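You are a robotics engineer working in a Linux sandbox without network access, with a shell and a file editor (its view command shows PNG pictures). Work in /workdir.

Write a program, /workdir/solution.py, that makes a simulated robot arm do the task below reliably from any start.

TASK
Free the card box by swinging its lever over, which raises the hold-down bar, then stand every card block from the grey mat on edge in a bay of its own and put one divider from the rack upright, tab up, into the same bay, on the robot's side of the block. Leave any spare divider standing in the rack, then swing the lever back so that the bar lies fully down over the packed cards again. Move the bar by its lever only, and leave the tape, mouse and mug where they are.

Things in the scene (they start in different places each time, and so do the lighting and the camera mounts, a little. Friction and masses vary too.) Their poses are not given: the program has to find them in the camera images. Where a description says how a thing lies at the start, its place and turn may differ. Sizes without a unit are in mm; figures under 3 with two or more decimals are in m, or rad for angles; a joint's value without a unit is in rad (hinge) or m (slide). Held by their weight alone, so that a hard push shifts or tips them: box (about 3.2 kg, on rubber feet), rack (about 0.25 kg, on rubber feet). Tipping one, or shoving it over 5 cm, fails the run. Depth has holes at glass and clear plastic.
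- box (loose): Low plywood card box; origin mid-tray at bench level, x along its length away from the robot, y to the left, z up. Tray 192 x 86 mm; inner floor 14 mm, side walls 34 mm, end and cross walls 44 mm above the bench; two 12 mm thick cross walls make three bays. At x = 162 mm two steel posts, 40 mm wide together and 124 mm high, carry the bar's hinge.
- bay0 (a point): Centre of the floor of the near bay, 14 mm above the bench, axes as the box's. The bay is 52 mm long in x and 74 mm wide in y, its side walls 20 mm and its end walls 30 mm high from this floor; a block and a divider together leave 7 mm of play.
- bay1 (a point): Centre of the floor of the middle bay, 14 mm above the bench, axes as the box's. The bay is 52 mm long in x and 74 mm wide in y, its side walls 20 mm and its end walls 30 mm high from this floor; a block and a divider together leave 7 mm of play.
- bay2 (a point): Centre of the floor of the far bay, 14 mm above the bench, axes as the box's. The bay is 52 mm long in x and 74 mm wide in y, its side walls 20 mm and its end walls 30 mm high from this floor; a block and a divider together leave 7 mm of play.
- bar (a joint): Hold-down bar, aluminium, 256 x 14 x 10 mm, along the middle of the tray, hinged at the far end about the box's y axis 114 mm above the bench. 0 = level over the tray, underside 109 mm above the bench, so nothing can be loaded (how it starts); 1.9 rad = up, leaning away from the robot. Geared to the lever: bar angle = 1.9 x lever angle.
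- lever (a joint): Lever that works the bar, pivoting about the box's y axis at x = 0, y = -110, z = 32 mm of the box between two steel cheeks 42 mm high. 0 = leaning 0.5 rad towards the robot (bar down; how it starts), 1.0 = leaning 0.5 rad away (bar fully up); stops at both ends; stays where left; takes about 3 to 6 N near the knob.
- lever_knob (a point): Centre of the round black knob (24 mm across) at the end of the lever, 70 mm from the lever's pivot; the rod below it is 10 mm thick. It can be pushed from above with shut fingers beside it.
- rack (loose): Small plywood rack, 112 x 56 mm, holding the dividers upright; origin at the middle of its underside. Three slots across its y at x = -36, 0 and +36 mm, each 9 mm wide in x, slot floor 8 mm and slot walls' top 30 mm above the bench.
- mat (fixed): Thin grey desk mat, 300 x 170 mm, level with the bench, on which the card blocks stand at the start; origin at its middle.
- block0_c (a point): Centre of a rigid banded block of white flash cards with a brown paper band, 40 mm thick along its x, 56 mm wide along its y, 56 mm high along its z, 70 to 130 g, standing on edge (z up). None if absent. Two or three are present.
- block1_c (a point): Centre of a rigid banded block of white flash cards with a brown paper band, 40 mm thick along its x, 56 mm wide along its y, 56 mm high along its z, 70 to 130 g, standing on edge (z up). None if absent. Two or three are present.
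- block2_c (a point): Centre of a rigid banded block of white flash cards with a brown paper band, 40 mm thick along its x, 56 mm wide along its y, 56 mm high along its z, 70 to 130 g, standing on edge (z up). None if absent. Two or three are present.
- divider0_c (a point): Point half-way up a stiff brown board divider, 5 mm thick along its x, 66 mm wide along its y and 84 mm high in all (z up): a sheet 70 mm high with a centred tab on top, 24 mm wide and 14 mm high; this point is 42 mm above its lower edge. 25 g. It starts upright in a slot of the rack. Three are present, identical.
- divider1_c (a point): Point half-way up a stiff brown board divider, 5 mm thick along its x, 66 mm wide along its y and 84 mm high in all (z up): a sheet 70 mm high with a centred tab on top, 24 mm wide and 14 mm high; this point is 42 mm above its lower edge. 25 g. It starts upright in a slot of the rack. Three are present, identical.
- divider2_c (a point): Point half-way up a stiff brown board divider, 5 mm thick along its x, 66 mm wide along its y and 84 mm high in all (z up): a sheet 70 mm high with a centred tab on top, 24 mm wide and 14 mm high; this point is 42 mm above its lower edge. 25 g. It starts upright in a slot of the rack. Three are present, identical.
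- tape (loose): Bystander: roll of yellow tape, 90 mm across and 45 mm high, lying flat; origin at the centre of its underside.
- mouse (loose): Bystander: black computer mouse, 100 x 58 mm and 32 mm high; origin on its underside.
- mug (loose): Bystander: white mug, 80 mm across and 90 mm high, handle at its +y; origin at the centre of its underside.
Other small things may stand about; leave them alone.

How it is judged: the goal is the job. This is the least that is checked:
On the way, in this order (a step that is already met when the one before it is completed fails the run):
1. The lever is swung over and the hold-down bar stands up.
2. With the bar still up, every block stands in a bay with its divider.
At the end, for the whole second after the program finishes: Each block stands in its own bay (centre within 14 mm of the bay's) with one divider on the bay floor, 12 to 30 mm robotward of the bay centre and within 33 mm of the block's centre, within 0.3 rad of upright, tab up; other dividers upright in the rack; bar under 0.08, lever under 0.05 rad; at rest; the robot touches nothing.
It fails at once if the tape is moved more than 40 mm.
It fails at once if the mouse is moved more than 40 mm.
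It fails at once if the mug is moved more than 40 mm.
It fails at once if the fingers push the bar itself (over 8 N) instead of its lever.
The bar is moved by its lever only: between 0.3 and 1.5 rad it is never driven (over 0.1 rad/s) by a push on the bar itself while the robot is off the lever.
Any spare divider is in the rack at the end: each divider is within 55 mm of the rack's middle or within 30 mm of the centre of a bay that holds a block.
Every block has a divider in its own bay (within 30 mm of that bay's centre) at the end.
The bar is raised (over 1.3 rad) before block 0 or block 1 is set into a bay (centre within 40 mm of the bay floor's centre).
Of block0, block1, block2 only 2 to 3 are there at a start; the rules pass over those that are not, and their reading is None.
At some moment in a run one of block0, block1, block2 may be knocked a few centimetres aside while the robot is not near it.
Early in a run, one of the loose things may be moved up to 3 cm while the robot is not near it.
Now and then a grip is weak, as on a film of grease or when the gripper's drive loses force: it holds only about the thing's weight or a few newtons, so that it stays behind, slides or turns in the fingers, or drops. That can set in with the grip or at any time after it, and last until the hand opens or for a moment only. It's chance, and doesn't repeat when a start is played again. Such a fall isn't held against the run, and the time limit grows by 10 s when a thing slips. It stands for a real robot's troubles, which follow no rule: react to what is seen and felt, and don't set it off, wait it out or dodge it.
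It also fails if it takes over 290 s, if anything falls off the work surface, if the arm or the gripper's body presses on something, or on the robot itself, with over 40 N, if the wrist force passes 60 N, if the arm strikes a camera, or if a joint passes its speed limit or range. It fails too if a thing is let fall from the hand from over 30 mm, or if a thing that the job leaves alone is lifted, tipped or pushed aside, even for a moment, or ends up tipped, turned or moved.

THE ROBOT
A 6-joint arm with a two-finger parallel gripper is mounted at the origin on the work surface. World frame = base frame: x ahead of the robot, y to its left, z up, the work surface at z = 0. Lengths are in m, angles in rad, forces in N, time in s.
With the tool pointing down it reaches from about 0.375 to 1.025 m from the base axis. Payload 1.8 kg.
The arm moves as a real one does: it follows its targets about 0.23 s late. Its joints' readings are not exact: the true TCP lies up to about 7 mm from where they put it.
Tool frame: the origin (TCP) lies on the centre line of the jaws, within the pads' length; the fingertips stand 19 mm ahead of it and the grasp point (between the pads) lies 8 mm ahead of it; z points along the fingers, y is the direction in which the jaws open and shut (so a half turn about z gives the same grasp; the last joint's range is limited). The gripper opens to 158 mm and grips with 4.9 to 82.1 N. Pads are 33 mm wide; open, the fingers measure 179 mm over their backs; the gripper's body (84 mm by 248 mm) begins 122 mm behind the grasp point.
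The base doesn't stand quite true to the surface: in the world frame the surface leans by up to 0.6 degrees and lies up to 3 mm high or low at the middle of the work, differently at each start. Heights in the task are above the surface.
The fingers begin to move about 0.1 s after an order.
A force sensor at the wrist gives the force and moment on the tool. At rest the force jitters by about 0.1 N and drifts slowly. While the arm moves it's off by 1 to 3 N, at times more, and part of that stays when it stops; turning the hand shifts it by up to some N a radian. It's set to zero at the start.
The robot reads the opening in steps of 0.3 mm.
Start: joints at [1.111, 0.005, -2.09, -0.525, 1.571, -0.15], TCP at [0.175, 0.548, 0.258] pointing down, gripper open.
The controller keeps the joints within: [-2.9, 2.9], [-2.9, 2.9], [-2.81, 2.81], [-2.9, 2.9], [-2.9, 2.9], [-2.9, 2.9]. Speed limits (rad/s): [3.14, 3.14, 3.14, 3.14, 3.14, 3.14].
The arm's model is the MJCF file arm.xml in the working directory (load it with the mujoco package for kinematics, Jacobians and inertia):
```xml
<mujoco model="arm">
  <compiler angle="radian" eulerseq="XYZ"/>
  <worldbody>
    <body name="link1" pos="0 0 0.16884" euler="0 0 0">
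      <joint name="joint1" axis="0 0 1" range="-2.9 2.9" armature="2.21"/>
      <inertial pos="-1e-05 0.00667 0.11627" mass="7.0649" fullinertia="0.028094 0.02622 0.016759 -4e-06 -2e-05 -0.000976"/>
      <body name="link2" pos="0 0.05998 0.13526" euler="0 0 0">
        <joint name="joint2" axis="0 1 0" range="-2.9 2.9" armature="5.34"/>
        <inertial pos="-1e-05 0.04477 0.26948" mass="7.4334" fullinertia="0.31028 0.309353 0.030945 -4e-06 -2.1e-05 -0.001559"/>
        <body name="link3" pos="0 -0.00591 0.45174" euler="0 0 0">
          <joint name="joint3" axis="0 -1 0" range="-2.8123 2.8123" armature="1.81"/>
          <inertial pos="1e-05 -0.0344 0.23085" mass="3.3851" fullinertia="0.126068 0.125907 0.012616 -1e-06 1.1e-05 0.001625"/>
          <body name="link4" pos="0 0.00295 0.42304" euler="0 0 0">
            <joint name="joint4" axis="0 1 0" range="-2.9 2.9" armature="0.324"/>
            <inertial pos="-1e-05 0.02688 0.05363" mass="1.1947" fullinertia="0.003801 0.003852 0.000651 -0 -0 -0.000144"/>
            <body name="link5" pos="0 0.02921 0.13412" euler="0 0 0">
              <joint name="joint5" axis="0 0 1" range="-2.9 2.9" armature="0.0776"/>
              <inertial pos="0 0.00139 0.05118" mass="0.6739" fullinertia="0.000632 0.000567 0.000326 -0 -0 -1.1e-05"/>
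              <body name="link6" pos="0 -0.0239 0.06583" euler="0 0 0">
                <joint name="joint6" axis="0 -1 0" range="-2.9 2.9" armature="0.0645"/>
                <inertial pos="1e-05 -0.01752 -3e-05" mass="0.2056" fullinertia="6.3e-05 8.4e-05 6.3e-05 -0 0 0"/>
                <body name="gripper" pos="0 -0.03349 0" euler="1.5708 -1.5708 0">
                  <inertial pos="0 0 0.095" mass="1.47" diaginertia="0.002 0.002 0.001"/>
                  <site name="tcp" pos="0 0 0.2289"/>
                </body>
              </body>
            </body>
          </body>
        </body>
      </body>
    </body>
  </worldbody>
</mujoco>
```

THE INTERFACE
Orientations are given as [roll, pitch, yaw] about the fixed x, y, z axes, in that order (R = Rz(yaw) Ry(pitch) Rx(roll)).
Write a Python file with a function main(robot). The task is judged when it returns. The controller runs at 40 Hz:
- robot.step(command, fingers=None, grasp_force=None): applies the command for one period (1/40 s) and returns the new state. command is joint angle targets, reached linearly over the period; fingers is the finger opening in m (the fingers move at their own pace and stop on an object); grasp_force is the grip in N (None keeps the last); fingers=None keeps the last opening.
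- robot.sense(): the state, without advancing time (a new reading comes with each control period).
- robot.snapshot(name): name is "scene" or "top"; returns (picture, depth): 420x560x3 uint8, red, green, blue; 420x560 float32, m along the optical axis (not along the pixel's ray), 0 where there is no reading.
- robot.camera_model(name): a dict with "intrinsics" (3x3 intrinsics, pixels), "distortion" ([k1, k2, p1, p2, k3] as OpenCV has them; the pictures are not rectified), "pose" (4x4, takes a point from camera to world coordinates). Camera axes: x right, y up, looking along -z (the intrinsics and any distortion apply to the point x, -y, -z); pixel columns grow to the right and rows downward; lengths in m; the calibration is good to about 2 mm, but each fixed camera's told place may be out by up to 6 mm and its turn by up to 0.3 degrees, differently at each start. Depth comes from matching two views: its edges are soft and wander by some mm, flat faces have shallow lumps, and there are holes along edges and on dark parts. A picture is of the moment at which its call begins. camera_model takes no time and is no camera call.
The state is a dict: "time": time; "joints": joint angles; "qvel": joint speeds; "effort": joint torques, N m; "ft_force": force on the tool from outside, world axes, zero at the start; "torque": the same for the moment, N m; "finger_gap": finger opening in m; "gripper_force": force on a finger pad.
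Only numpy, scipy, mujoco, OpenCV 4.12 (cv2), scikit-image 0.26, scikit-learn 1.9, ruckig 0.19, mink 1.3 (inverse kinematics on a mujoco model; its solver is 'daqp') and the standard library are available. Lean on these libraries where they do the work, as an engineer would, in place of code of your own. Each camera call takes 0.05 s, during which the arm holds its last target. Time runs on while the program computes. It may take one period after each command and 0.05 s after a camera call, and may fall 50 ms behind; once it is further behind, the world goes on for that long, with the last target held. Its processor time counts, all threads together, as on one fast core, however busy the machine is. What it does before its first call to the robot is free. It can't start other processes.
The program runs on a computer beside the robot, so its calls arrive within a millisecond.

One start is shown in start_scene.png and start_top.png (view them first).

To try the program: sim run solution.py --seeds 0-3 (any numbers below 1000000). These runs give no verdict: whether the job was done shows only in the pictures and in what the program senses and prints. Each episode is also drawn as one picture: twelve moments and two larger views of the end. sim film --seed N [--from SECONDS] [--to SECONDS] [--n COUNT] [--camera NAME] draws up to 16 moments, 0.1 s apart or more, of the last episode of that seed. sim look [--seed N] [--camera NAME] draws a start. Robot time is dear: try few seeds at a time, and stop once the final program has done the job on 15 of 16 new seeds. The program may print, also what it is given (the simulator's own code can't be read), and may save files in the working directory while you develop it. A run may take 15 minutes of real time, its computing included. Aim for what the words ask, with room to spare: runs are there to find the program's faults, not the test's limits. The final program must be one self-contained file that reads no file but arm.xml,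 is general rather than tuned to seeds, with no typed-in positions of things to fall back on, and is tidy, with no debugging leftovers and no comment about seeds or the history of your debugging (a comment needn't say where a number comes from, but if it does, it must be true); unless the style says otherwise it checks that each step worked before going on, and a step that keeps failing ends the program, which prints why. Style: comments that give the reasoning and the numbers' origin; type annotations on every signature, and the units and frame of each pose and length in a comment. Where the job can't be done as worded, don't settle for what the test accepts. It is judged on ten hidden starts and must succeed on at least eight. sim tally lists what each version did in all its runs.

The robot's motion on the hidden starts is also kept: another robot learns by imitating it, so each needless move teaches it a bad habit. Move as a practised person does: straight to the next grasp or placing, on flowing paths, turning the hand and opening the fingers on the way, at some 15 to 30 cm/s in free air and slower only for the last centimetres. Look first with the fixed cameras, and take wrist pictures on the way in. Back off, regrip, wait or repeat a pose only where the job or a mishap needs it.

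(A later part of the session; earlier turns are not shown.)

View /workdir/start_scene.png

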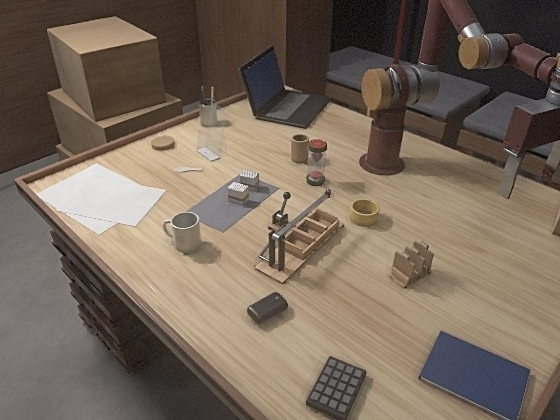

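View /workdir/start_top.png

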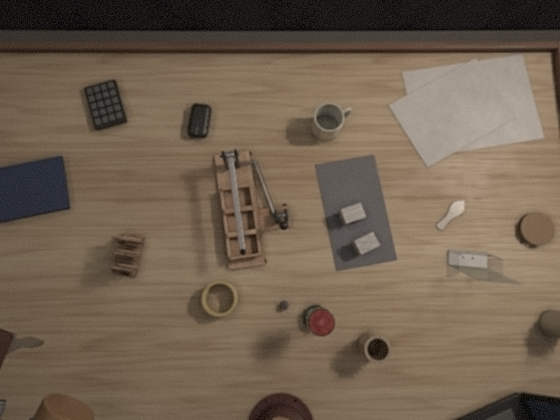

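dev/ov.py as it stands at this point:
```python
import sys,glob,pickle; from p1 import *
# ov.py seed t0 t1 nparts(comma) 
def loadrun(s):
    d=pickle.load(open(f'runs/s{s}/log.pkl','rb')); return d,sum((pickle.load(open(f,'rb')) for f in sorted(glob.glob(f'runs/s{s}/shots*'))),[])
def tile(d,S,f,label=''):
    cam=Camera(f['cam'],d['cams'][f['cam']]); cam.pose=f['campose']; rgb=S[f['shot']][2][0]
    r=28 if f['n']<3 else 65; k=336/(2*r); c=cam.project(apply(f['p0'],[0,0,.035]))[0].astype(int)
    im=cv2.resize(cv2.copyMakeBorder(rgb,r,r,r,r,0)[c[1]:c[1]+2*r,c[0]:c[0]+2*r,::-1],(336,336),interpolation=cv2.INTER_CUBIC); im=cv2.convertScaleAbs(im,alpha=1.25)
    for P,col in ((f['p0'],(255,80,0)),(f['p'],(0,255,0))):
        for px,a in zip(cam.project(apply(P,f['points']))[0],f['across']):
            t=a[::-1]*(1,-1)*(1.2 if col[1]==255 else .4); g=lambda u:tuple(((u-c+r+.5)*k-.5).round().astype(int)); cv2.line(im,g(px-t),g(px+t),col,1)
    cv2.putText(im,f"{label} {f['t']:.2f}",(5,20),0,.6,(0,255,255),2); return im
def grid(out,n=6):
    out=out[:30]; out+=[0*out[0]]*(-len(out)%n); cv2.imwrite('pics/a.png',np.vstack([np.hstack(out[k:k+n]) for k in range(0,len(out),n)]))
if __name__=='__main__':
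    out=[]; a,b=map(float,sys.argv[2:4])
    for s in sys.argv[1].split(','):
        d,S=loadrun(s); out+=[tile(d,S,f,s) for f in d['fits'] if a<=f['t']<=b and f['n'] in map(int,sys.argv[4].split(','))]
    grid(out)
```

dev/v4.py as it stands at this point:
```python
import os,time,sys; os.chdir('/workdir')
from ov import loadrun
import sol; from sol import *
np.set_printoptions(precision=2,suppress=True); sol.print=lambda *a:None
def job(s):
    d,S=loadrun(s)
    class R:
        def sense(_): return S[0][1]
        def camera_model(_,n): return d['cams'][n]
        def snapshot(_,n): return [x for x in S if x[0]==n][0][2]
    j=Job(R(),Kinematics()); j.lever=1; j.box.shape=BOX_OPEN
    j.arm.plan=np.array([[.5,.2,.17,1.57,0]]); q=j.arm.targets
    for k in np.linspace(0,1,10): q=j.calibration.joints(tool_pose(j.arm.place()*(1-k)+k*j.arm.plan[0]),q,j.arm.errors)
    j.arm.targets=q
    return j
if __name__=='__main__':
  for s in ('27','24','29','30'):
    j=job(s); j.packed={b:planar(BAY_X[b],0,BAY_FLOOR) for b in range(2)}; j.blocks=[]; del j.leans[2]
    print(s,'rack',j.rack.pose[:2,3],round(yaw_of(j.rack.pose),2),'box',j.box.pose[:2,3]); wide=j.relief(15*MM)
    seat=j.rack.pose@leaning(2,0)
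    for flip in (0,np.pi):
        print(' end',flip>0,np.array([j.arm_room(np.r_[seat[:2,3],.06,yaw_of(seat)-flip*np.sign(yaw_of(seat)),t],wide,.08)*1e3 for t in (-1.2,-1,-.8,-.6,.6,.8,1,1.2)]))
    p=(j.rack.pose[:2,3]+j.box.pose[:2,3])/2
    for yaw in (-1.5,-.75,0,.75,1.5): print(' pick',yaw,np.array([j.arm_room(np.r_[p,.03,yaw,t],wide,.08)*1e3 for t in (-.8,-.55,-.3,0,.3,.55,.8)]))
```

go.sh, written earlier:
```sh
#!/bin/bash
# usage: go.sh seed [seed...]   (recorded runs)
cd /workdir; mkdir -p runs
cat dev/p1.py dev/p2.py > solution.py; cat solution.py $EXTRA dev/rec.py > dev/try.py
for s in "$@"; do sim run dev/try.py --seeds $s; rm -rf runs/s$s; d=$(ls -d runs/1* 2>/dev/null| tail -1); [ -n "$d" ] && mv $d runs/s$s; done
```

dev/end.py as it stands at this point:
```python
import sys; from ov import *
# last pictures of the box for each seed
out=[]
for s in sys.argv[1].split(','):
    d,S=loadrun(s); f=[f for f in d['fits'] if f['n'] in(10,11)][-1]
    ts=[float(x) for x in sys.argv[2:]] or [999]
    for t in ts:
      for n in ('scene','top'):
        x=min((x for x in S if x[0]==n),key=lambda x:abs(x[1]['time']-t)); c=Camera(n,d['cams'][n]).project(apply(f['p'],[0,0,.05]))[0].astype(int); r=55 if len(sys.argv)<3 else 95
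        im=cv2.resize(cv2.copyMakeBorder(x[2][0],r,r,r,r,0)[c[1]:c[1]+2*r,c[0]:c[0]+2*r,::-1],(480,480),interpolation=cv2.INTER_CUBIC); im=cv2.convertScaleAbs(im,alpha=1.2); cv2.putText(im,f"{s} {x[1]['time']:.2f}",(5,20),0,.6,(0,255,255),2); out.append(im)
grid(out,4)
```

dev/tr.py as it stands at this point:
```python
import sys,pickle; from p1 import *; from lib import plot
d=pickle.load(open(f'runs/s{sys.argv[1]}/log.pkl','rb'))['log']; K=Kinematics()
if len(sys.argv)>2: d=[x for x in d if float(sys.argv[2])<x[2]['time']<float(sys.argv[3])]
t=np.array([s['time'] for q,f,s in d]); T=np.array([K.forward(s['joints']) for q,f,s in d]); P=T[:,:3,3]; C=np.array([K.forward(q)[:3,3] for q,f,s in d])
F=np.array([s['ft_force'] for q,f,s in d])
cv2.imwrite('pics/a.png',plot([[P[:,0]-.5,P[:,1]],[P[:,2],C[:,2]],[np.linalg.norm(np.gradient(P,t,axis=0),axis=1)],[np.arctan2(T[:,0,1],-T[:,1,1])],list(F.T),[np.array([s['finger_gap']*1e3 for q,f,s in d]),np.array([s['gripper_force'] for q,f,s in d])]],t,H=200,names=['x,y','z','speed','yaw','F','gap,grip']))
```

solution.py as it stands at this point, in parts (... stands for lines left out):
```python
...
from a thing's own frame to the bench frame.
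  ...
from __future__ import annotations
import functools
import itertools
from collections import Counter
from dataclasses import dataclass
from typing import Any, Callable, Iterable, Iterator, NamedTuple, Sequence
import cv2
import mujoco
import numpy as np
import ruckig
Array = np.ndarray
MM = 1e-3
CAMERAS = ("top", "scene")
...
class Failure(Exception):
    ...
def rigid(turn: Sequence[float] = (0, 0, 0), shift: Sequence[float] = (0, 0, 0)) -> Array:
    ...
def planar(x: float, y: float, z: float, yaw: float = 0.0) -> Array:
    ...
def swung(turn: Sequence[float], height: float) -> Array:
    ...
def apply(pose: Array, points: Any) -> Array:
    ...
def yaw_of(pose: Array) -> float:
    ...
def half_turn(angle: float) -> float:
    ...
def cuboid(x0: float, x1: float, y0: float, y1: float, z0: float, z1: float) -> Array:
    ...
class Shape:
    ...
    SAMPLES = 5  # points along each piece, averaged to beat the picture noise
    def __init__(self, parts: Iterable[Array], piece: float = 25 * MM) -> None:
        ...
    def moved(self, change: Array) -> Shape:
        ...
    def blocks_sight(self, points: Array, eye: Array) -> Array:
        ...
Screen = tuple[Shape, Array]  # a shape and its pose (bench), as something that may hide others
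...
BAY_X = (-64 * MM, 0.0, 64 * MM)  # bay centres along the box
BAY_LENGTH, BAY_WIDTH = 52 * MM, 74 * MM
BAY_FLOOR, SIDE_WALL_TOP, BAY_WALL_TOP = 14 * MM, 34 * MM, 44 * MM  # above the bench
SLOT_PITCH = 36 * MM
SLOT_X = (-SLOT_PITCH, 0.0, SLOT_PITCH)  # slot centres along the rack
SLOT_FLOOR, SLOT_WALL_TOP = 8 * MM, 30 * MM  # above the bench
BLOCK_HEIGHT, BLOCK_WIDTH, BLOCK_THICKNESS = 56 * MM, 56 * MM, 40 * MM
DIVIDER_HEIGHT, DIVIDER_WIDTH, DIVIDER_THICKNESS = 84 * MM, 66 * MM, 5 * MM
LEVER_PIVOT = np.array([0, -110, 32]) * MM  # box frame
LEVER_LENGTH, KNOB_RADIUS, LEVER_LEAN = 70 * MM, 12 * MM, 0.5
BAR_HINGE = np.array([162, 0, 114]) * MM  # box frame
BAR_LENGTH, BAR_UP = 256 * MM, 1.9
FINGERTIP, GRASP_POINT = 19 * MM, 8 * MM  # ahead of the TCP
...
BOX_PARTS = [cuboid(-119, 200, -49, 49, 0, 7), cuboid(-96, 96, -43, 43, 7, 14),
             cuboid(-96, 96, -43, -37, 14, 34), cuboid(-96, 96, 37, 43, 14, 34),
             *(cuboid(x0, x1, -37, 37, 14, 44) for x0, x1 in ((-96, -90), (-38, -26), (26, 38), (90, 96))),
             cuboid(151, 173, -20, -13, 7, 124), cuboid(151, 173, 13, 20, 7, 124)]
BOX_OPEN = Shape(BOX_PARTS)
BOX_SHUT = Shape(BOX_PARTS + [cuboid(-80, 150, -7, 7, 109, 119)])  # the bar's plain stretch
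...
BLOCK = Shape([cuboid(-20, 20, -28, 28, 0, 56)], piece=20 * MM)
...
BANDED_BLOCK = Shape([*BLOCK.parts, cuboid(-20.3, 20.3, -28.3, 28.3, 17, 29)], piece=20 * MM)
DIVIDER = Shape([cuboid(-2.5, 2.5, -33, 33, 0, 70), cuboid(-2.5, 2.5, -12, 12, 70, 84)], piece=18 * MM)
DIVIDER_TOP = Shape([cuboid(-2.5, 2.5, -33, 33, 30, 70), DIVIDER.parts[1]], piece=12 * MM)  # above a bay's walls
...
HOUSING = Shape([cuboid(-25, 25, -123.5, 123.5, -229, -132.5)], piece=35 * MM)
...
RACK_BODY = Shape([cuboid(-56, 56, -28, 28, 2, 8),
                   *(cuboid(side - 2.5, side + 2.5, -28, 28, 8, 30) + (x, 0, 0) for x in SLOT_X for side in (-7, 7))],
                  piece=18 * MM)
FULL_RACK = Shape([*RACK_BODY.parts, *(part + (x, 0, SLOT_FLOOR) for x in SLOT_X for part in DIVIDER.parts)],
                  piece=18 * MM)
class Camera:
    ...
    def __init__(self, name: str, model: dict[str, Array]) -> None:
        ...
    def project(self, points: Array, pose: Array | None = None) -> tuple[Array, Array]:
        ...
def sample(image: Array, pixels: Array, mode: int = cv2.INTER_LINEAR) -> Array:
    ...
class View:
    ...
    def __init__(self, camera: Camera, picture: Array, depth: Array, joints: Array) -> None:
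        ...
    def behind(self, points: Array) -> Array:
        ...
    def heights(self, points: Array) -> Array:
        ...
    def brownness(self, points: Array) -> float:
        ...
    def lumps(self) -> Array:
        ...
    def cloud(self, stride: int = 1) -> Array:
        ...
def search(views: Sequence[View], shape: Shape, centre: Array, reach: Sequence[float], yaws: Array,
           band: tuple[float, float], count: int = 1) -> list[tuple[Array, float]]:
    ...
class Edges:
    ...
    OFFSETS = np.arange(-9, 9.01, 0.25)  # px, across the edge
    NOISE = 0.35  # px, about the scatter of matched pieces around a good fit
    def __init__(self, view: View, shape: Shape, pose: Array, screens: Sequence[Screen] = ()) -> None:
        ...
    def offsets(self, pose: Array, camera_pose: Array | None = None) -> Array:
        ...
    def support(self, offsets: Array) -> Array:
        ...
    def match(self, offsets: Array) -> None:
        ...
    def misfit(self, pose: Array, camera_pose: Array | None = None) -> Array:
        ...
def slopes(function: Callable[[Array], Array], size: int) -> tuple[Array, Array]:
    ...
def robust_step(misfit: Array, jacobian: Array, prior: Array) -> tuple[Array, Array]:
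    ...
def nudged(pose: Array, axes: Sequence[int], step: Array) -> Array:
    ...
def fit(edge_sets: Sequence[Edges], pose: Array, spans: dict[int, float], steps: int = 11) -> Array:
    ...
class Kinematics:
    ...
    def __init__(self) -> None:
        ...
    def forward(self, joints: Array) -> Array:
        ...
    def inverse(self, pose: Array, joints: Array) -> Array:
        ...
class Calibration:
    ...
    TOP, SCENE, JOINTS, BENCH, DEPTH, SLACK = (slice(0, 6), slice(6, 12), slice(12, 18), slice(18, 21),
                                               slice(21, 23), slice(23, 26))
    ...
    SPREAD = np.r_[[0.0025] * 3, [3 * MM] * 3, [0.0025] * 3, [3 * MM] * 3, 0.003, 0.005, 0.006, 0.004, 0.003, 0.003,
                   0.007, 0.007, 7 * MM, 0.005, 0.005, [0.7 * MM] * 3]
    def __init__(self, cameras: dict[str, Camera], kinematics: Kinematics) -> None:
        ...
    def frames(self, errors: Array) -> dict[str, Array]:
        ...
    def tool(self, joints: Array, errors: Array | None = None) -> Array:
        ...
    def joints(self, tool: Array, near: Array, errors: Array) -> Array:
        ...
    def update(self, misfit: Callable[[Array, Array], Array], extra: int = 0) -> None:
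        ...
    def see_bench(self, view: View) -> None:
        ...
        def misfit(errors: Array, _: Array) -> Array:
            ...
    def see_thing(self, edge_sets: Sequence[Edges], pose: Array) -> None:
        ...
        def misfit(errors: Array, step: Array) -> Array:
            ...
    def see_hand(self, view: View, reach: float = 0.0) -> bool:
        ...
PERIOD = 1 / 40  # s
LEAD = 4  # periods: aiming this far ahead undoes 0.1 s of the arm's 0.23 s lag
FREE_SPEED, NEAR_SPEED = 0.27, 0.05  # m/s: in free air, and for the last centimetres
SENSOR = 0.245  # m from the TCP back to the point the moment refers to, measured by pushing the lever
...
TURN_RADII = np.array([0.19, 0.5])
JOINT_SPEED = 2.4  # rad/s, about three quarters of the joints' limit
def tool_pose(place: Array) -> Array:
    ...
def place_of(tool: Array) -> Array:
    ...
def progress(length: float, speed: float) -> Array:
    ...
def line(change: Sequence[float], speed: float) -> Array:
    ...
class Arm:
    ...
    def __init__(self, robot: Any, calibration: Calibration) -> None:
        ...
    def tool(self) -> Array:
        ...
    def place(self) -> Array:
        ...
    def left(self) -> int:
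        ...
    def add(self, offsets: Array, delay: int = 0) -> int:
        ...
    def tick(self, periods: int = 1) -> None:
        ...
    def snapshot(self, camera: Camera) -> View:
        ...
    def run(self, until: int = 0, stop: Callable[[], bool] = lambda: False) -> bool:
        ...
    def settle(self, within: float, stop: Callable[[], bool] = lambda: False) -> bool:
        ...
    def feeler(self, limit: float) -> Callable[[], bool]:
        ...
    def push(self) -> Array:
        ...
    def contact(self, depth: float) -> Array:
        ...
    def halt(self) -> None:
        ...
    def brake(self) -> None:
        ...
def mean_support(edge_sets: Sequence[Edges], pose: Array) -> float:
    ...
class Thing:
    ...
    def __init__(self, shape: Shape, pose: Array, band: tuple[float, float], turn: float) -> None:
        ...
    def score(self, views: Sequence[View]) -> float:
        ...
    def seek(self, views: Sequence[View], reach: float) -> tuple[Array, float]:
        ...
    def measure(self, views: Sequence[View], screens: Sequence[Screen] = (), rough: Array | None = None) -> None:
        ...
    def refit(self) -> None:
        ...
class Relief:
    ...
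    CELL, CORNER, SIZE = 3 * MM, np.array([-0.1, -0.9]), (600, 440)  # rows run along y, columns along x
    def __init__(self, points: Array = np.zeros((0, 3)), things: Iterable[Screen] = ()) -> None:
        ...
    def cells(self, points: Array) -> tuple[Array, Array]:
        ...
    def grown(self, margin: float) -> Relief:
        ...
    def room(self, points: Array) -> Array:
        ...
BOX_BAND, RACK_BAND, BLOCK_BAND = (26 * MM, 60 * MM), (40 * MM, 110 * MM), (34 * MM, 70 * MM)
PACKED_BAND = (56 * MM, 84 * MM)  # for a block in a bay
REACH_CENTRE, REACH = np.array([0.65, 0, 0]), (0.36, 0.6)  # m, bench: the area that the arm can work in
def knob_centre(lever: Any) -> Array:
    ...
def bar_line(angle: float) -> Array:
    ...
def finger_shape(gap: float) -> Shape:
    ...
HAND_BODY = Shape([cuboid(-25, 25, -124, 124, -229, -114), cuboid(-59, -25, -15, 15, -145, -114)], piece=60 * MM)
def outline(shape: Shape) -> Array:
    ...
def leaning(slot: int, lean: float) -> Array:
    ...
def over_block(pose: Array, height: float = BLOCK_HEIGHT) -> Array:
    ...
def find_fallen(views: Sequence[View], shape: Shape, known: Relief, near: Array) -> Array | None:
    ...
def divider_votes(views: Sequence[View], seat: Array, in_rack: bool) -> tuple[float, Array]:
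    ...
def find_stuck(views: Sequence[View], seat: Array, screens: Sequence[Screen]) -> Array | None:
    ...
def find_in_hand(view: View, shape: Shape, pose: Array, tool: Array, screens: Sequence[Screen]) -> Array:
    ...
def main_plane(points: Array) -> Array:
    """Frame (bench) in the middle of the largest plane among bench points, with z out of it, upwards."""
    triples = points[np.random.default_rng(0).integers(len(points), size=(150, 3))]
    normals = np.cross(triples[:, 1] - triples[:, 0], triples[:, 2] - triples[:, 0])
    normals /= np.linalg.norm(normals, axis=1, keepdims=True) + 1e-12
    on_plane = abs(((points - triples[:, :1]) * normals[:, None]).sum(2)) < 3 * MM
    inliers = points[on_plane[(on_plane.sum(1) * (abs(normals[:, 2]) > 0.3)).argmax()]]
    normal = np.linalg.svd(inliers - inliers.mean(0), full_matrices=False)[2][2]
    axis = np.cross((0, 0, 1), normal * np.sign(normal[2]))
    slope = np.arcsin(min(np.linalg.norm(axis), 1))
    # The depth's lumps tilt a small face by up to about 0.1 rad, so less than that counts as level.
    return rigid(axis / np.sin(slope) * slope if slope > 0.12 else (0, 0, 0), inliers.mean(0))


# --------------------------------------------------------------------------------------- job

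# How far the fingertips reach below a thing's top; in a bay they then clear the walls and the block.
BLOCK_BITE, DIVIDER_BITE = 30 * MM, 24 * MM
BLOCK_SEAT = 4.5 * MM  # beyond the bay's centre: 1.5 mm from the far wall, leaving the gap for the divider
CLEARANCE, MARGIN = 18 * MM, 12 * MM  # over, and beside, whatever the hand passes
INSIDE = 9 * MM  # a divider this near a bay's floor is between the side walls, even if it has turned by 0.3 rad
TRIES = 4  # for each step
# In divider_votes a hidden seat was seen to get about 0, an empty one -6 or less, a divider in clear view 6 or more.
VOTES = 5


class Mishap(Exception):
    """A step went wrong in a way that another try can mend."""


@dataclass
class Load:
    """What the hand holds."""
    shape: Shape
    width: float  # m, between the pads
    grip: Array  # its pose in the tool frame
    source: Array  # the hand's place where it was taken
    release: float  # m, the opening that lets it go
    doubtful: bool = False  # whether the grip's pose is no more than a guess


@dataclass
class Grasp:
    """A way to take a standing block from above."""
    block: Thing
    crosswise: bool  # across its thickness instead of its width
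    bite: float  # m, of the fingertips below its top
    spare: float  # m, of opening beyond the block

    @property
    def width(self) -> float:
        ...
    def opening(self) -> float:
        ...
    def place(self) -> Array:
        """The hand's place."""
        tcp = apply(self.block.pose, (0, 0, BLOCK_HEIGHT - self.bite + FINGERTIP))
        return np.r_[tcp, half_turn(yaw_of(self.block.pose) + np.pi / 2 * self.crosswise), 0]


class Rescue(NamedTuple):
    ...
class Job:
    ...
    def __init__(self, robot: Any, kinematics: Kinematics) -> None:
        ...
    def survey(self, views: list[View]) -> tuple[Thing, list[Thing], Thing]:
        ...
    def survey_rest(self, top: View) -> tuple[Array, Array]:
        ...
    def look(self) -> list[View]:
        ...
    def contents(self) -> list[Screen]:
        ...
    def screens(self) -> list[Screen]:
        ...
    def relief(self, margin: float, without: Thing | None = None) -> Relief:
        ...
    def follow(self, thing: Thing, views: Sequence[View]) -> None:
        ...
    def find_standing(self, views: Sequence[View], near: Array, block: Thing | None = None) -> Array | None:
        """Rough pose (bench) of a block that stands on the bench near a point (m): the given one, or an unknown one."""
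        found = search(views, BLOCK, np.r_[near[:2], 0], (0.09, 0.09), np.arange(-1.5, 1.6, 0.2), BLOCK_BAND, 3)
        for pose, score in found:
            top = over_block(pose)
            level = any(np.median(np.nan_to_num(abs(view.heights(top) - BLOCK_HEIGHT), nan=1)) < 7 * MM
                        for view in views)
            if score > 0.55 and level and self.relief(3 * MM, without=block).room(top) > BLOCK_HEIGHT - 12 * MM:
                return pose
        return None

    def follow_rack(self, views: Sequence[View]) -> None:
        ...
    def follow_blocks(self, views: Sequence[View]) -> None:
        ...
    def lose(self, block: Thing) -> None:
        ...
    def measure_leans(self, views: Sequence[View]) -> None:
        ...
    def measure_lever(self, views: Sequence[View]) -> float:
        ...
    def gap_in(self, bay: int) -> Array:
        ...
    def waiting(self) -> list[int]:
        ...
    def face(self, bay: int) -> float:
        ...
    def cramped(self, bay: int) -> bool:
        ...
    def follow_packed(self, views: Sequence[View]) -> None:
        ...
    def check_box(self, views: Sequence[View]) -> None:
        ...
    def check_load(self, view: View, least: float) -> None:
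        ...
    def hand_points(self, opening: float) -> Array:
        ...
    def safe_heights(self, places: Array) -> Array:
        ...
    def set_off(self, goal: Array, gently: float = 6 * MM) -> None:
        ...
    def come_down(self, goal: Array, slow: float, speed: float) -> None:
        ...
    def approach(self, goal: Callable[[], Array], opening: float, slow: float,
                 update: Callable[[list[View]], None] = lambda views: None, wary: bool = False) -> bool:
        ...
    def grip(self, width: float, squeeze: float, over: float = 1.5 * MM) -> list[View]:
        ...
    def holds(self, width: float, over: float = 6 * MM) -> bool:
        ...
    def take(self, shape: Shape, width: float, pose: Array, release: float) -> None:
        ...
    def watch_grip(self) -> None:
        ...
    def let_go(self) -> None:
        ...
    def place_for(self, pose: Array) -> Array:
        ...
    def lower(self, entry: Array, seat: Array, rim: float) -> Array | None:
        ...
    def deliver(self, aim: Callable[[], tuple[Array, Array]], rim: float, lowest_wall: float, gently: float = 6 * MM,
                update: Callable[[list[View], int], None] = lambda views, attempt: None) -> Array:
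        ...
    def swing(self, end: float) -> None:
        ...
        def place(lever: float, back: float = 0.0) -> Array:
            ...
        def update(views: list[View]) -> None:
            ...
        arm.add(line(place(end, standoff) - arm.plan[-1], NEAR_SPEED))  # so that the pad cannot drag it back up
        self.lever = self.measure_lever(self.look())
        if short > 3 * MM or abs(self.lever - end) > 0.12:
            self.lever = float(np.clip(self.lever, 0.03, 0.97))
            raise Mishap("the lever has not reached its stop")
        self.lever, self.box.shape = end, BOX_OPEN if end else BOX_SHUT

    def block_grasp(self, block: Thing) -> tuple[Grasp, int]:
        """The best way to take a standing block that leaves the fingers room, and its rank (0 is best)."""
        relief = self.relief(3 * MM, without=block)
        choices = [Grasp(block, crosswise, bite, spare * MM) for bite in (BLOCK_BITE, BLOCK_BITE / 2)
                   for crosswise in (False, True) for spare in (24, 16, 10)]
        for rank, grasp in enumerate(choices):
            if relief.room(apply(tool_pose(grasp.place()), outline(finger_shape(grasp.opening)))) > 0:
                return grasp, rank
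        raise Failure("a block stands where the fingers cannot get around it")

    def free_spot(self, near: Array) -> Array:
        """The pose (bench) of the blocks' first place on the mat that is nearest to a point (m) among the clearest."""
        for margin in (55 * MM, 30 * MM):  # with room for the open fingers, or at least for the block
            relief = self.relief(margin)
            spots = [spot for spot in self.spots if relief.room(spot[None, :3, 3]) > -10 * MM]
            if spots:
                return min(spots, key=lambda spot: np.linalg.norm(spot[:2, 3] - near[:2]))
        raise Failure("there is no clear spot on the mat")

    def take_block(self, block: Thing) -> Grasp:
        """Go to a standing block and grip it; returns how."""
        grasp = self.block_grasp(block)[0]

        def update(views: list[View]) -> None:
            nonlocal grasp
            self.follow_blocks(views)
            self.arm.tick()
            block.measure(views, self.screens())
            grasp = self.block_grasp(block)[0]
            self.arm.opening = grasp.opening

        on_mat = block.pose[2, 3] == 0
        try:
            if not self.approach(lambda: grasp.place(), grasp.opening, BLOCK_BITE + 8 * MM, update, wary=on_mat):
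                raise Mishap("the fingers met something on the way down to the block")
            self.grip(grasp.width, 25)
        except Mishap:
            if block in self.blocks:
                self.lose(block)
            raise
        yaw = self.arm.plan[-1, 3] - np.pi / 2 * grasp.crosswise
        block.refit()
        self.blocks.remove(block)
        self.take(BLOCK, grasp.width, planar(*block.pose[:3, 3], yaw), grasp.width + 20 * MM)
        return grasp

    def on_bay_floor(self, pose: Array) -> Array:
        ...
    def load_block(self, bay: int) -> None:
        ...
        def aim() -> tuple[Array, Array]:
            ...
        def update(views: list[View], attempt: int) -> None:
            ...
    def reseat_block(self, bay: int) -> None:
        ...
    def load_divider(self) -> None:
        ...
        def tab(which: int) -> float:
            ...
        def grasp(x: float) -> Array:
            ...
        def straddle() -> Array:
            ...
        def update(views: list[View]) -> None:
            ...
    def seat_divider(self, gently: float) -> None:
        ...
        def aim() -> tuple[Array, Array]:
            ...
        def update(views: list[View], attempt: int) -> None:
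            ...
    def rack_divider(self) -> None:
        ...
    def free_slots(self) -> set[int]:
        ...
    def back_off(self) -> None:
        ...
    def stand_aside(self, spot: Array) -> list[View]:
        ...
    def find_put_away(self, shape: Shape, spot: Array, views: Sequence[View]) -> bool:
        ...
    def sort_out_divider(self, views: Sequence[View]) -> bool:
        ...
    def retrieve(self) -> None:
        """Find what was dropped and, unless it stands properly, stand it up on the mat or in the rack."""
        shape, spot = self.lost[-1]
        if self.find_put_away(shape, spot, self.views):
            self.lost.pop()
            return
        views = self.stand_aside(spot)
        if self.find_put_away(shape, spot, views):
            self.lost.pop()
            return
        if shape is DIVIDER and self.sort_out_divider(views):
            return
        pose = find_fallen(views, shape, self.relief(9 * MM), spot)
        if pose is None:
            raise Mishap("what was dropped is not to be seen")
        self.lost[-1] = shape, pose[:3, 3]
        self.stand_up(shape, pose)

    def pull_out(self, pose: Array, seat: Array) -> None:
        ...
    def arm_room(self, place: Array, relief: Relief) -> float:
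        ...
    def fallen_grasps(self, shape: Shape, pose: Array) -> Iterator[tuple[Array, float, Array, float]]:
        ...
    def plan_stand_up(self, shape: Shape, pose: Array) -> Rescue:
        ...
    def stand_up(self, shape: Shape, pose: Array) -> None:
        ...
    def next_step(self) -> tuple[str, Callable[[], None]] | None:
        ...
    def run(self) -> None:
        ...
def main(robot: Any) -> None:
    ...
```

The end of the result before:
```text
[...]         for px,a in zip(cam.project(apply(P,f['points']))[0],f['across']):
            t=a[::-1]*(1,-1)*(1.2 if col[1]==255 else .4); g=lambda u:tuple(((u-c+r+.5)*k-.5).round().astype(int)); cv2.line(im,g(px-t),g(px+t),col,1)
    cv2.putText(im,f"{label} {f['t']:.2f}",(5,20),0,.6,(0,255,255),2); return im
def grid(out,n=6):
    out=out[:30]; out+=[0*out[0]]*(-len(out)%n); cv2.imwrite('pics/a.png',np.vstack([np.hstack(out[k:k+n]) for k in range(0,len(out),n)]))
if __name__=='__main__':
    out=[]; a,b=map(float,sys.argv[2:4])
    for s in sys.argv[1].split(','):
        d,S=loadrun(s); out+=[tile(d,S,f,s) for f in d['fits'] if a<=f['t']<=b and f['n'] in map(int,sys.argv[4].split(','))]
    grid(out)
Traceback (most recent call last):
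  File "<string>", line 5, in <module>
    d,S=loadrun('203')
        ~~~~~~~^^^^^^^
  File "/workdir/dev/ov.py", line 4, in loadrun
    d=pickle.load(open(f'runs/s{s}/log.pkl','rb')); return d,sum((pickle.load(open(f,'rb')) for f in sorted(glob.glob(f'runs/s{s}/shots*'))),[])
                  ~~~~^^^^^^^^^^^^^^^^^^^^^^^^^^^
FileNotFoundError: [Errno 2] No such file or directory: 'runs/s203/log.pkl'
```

```bash
cd /workdir && cat > dev/t203.py <<'E'
import os; os.chdir('/workdir')
from ov import loadrun
import numpy as np, cv2
from sol import *
d,S=loadrun('203')
np.set_printoptions(precision=3,suppress=True)
for f in d['fits']:
    if f['n'] in (1,2): print(round(f['t'],2),f['cam'],len(f['points']),f['p0'][:3,3],round(yaw_of(f['p0']),2),'->',f['p'][:3,3],round(yaw_of(f['p']),2))
print([(i,n,round(s['time'],2)) for i,(n,s,r) in enumerate(S)])
T=[x for x in S if x[0]=='top']
c=Camera('top',d['cams']['top']); f=[f for f in d['fits'] if f['n']==1][0]; px=c.project(f['p'][:3,3])[0].astype(int)
out=[]
for x in T:
    im=cv2.copyMakeBorder(x[2][0],80,80,80,80,0)[px[1]:px[1]+160,px[0]:px[0]+160,::-1]; im=cv2.resize(im,(400,400),interpolation=cv2.INTER_CUBIC); cv2.putText(im,f"{x[1]['time']:.2f}",(5,20),0,.6,(0,255,255),2); out.append(im)
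out+=[0*out[0]]*(-len(out)%5); cv2.imwrite('pics/a.png',np.vstack([np.hstack(out[k:k+5]) for k in range(0,len(out),5)]))
E
python dev/t203.py
```

View /workdir/pics/a.png

```text
0 top 15 [ 0.503 -0.318  0.   ] -0.5 -> [ 0.506 -0.318  0.   ] -0.46
0 scene 22 [ 0.512 -0.324  0.   ] -0.5 -> [ 0.513 -0.323  0.   ] -0.5
0 top 12 [ 0.347 -0.288  0.   ] -0.32 -> [ 0.347 -0.287  0.   ] -0.34
0 scene 20 [ 0.347 -0.291  0.   ] -0.32 -> [ 0.349 -0.286  0.   ] -0.33
0 top 14 [ 0.419 -0.291  0.   ] -0.3 -> [ 0.419 -0.288  0.   ] -0.19
0 scene 24 [ 0.416 -0.294  0.   ] -0.12 -> [ 0.419 -0.288  0.   ] -0.18
8.38 top 0 [ 0.347 -0.286  0.   ] -0.34 -> [ 0.348 -0.287  0.   ] -0.32
8.38 scene 20 [ 0.347 -0.286  0.   ] -0.34 -> [ 0.348 -0.287  0.   ] -0.32
8.95 scene 21 [ 0.348 -0.286  0.   ] -0.34 -> [ 0.348 -0.287  0.   ] -0.32
11.88 scene 25 [ 0.404 -0.059  0.112] -0.21 -> [ 0.404 -0.059  0.113] -0.21
16.81 top 6 [ 0.416 -0.285  0.   ] -0.5 -> [ 0.421 -0.284  0.   ] -0.29
16.81 scene 12 [ 0.416 -0.285  0.   ] -0.5 -> [ 0.421 -0.284  0.   ] -0.29
19.25 top 12 [ 0.458 -0.327  0.   ] -0.7 -> [ 0.458 -0.325  0.   ] -0.57
19.25 scene 17 [ 0.458 -0.327  0.   ] -0.7 -> [ 0.458 -0.325  0.   ] -0.57
20.88 top 1 [ 0.421 -0.283  0.   ] -0.28 -> [ 0.419 -0.288  0.   ] -0.17
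20.88 scene 17 [ 0.421 -0.283  0.   ] -0.28 -> [ 0.419 -0.288  0.   ] -0.17
20.88 top 3 [ 0.408 -0.286  0.   ] -0.5 -> [ 0.414 -0.289  0.   ] -0.41
20.88 scene 18 [ 0.408 -0.286  0.   ] -0.5 -> [ 0.414 -0.289  0.   ] -0.41
20.95 top 0 [ 0.42  -0.284  0.   ] -0.27 -> [ 0.419 -0.289  0.   ] -0.18
20.95 scene 18 [ 0.42  -0.284  0.   ] -0.27 -> [ 0.419 -0.289  0.   ] -0.18
21.57 scene 18 [ 0.418 -0.288  0.   ] -0.24 -> [ 0.419 -0.289  0.   ] -0.14
[(0, 'top', 0.0), (1, 'scene', 0.05), (2, 'scene', 1.57), (3, 'top', 1.67), (4, 'scene', 2.65), (5, 'top', 2.75), (6, 'scene', 3.2), (7, 'scene', 4.15), (8, 'scene', 6.17), (9, 'top', 6.28), (10, 'scene', 8.1), (11, 'top', 8.2), (12, 'scene', 8.8), (13, 'scene', 9.93), (14, 'top', 10.03), (15, 'scene', 11.68), (16, 'top', 11.78), (17, 'scene', 13.58), (18, 'top', 13.68), (19, 'scene', 15.56), (20, 'top', 15.66), (21, 'scene', 16.56), (22, 'top', 16.66), (23, 'top', 18.85), (24, 'top', 18.95), (25, 'scene', 19.05), (26, 'top', 19.15), (27, 'scene', 20.62), (28, 'top', 20.73), (29, 'scene', 21.38)]
```

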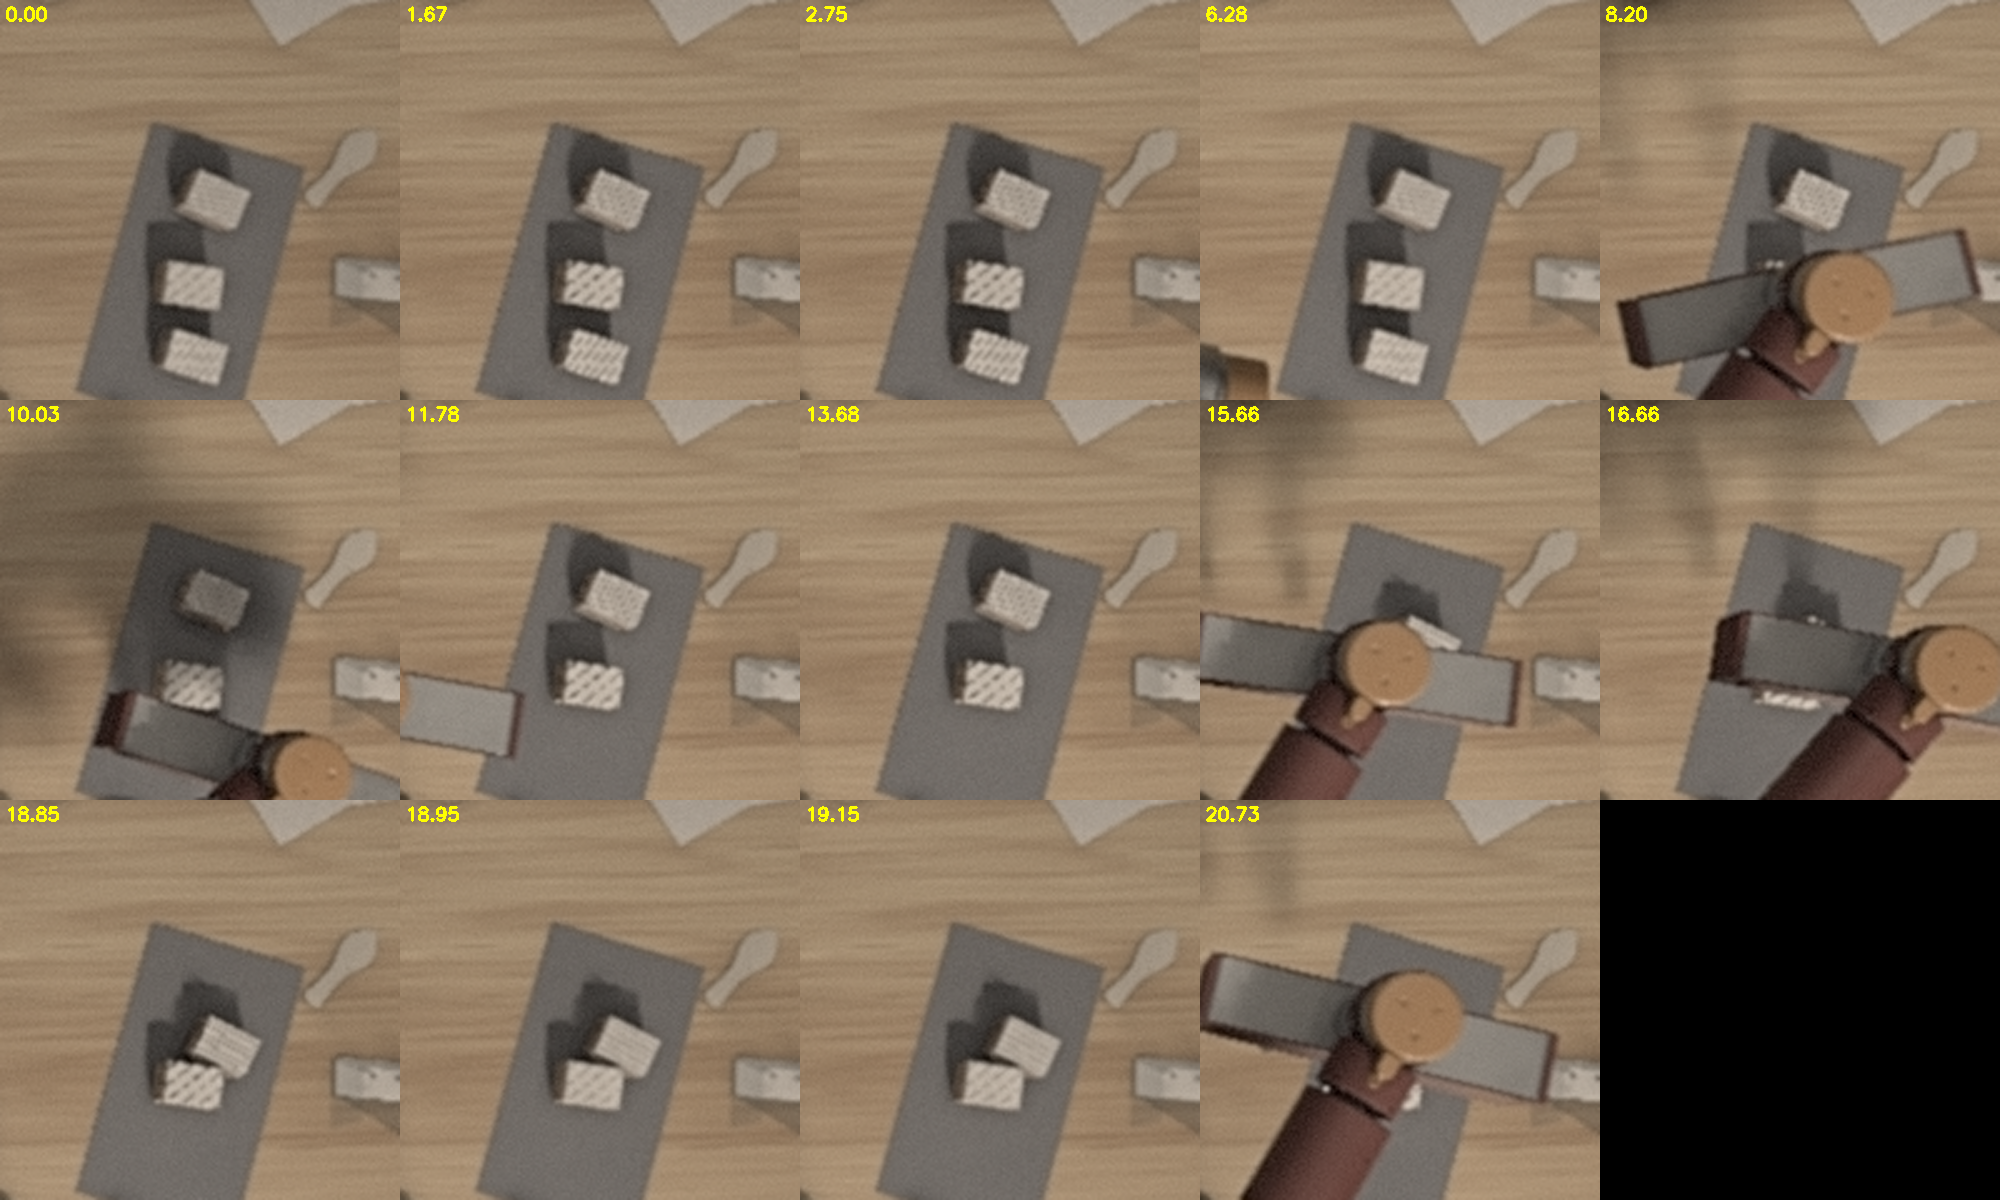

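```bash
cd /workdir && ls runs | tr '\n' ' '; cat > dev/touch.py <<'E'
from v4 import *
import copy
rng=np.random.default_rng(0)
def paste(view,block,T):
    v=copy.copy(view); c=view.cloud(); l=apply(np.linalg.inv(block.pose),c)
    m=(abs(l[:,0])<.027)&(abs(l[:,1])<.035)&(l[:,2]>.01); p=apply(block.pose@T,l[m])
    px,dz=view.camera.project(p); d=view.depth.copy(); d[d==0]=9
    for o in ((0,0),(.4,.4),(-.4,-.4)):
        q=np.rint(px+o).astype(int); np.minimum.at(d,(q[:,1],q[:,0]),dz/view.camera.depth_scale)
    d[d==9]=0; v.depth=d.astype(np.float32); return v
for s in ('203','100','101','30','29'):
    j=job(s); b=max(j.blocks,key=lambda b:b.pose[0,3]); j.blocks=[b]
    print(s,'alone',round(b.score(j.views),2))
    for T in (planar(.041,0,0),planar(.042,.015,0),planar(.046,-.01,0,.2),planar(0,.057,0),planar(.01,-.06,0,.1)):
        V=[paste(v,b,T) for v in j.views]; want=b.pose@T
        f=search(V,BLOCK,np.r_[want[:2,3]+.02,0],(.09,.09),np.arange(-1.5,1.6,.2),BLOCK_BAND,3)
        p=j.find_standing(V,want[:3,3]+.02)
        print('  ',[(round(sc,2),int(1e3*np.linalg.norm((q-want)[:2,3])),round(half_turn(yaw_of(q)-yaw_of(want)),1)) for q,sc in f],'own',round(b.score(V),2),'found',None if p is None else int(1e3*np.linalg.norm((p-want)[:2,3])))
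E
cd dev && python touch.py
```

```text
all.log s0 s1 s100 s101 s2 s20 s203 s21 s22 s23 s24 s25 s26 s27 s28 s29 s3 s30 s31 s32 s33 s34 s35 s36 s4 s5 s7 203 alone 0.81
   [(0.58, 40, -0.0), (0.57, 1, -0.0), (0.15, 35, 0.6)] own 0.59 found 1
   [(0.61, 46, -0.0), (0.57, 4, -0.2), (0.13, 38, 0.6)] own 0.61 found None
   [(0.64, 51, -0.2), (0.61, 2, -0.2), (0.19, 35, 0.8)] own 0.63 found 2
   [(0.69, 1, -0.0), (0.68, 59, -0.0), (0.23, 37, 0.2)] own 0.68 found 1
   [(0.73, 110, 0.3), (0.66, 1, 0.1), (0.62, 61, 0.1)] own 0.63 found 110
100 alone 0.81
   [(0.59, 37, -0.0), (0.59, 2, -0.0), (0.16, 35, 0.2)] own 0.59 found 2
   [(0.6, 2, -0.0), (0.6, 44, -0.0), (0.17, 36, -0.2)] own 0.61 found 2
   [(0.64, 48, -0.2), (0.61, 5, -0.2), (0.2, 37, -0.2)] own 0.64 found 5
   [(0.66, 58, -0.0), (0.65, 2, -0.0), (0.26, 35, -0.0)] own 0.67 found 2
   [(0.64, 2, -0.1), (0.63, 59, -0.1), (0.27, 95, -0.1)] own 0.63 found 2
101 alone 0.84
   [(0.63, 40, -0.0), (0.63, 1, -0.0), (0.15, 119, 1.2)] own 0.63 found 1
   [(0.63, 44, -0.0), (0.62, 1, -0.0), (0.21, 111, 1.4)] own 0.65 found 1
   [(0.65, 48, -0.2), (0.61, 2, -0.0), (0.14, 37, -0.2)] own 0.66 found 2
   [(0.69, 2, -0.0), (0.67, 55, -0.0), (0.42, 70, 0.2)] own 0.69 found 2
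   [(0.67, 59, -0.1), (0.59, 4, 0.1), (0.52, 111, -0.7)] own 0.68 found None
30 alone 0.84
   [(0.61, 2, -0.1), (0.57, 37, -0.1), (0.16, 53, 0.3)] own 0.6 found 2
   [(0.62, 2, -0.1), (0.6, 43, -0.1), (0.18, 69, 0.1)] own 0.62 found 2
   [(0.62, 47, -0.3), (0.62, 4, -0.1), (0.18, 40, -0.1)] own 0.62 found 4
   [(0.67, 59, -0.1), (0.67, 2, -0.1), (0.21, 36, -0.1)] own 0.7 found 2
   [(0.66, 56, -0.2), (0.66, 2, 0.0), (0.28, 37, 0.0)] own 0.67 found 2
29 alone 0.82
   [(0.61, 4, -0.0), (0.6, 40, -0.0), (0.1, 37, -0.0)] own 0.62 found 4
   [(0.61, 47, 0.2), (0.6, 1, 0.2), (0.13, 36, -0.2)] own 0.63 found 1
   [(0.67, 50, -0.2), (0.61, 4, -0.2), (0.15, 63, -0.4)] own 0.67 found 4
   [(0.67, 4, -0.0), (0.65, 58, -0.0), (0.24, 32, -0.0)] own 0.67 found 4
   [(0.66, 4, 0.1), (0.66, 59, -0.1), (0.22, 95, -0.1)] own 0.67 found 4
```

```bash
cd /workdir/dev && cat > e203.py <<'E'
from ed import F
f=F('p3')
f.rep("""    spare: float  # m, of opening beyond the block
""","""    spare: float  # m, of opening beyond the block
    offset: float  # m, of the pads from the middle of the faces that they grip
""")
f.rep("""        tcp = apply(self.block.pose, (0, 0, BLOCK_HEIGHT - self.bite + FINGERTIP))
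""","""        aside = (0, self.offset) if self.crosswise else (self.offset, 0)
        tcp = apply(self.block.pose, (*aside, BLOCK_HEIGHT - self.bite + FINGERTIP))
""")
f.between("    def block_grasp(","    def free_spot(",'''    def block_grasp(self, block: Thing) -> tuple[Grasp | None, int]:
        """The best way, if any, to take a standing block that leaves the fingers room, and its rank (0 is best)."""
        relief = self.relief(3 * MM, without=block)
        # Off centre, the pads miss a neighbour that touches the block, yet still reach past its middle.
        # The bite is then shallow, to keep them above a bay's end walls.
        choices = [Grasp(block, crosswise, bite, spare * MM, offset * MM) for crosswise in (False, True)
                   for bite, offsets in ((BLOCK_BITE, (0,)), (0.6 * BLOCK_BITE, (0, 14, -14)))
                   for spare in (24, 16, 10) for offset in offsets]
        for rank, grasp in enumerate(choices):
            if relief.room(apply(tool_pose(grasp.place()), outline(finger_shape(grasp.opening)))) > 0:
                return grasp, rank
        return None, len(choices)

''')
f.between("    def take_block(","        except Mishap:\n            if block in self.blocks",'''    def take_block(self, block: Thing) -> Grasp:
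        """Go to a standing block and grip it; returns how."""
        def choose() -> Grasp:
            if (best := self.block_grasp(block)[0]) is None:
                raise Mishap("the fingers have no room around the block")
            return best

        def update(views: list[View]) -> None:
            nonlocal grasp
            self.follow_blocks(views)
            self.arm.tick()
            block.measure(views, self.screens())
            grasp = choose()
            self.arm.opening = grasp.opening

        on_mat = block.pose[2, 3] == 0
        try:
            grasp = choose()
            if not self.approach(lambda: grasp.place(), grasp.opening, BLOCK_BITE + 8 * MM, update, wary=on_mat):
                raise Mishap("the fingers met something on the way down to the block")
            self.grip(grasp.width, 25)
''')
f.rep("""            if score > 0.55 and level and self.relief(3 * MM, without=block).room(top) > BLOCK_HEIGHT - 12 * MM:
""","""            # One that touches another block scores only about 0.6.
            if score > 0.48 and level and self.relief(0, without=block).room(top) > BLOCK_HEIGHT - 12 * MM:
""")
f.rep("""        views = self.stand_aside(spot)
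        if self.find""","""        views = self.stand_aside(spot)
        for block in self.blocks:  # it may have jostled them
            block.measure(views, self.screens())
        if self.find""")
f.save()
E
python e203.py; cat ed.py; cd ..; dev/go.sh 203
```

```text
class F:
    def __init__(s,n): s.n=f'/workdir/dev/{n}.py'; s.p=open(s.n).read()
    def rep(s,a,b):
        assert s.p.count(a)==1,(s.p.count(a),a); s.p=s.p.replace(a,b)
    def between(s,a,b,new):
        assert s.p.count(a)==1,(s.p.count(a),a); i=s.p.index(a); j=s.p.index(b,i); s.p=s.p[:i]+new+s.p[j:]
    def save(s): open(s.n,'w').write(s.p)
seed 203: ran (71.55 s, 1.0 s of it while the program computed)
  peaks (forces smoothed over 0.04 s; joint_speed as a share of its limit): {'wrist_N': 15.33, 'joint_speed': 0.31}
  printed:
     15.81 While putting a block into bay 1: a block is no longer standing where it was.
     22.84 While putting a block into bay 1: the fingers shut to 58 mm, not 56 mm.
     26.02 While putting a block into bay 1: the fingers shut to 58 mm, not 56 mm.
     69.89 Done: the box is packed and shut.
seed 203 drawn, picture: /workdir/pics/film_69_203.png
1 run
```

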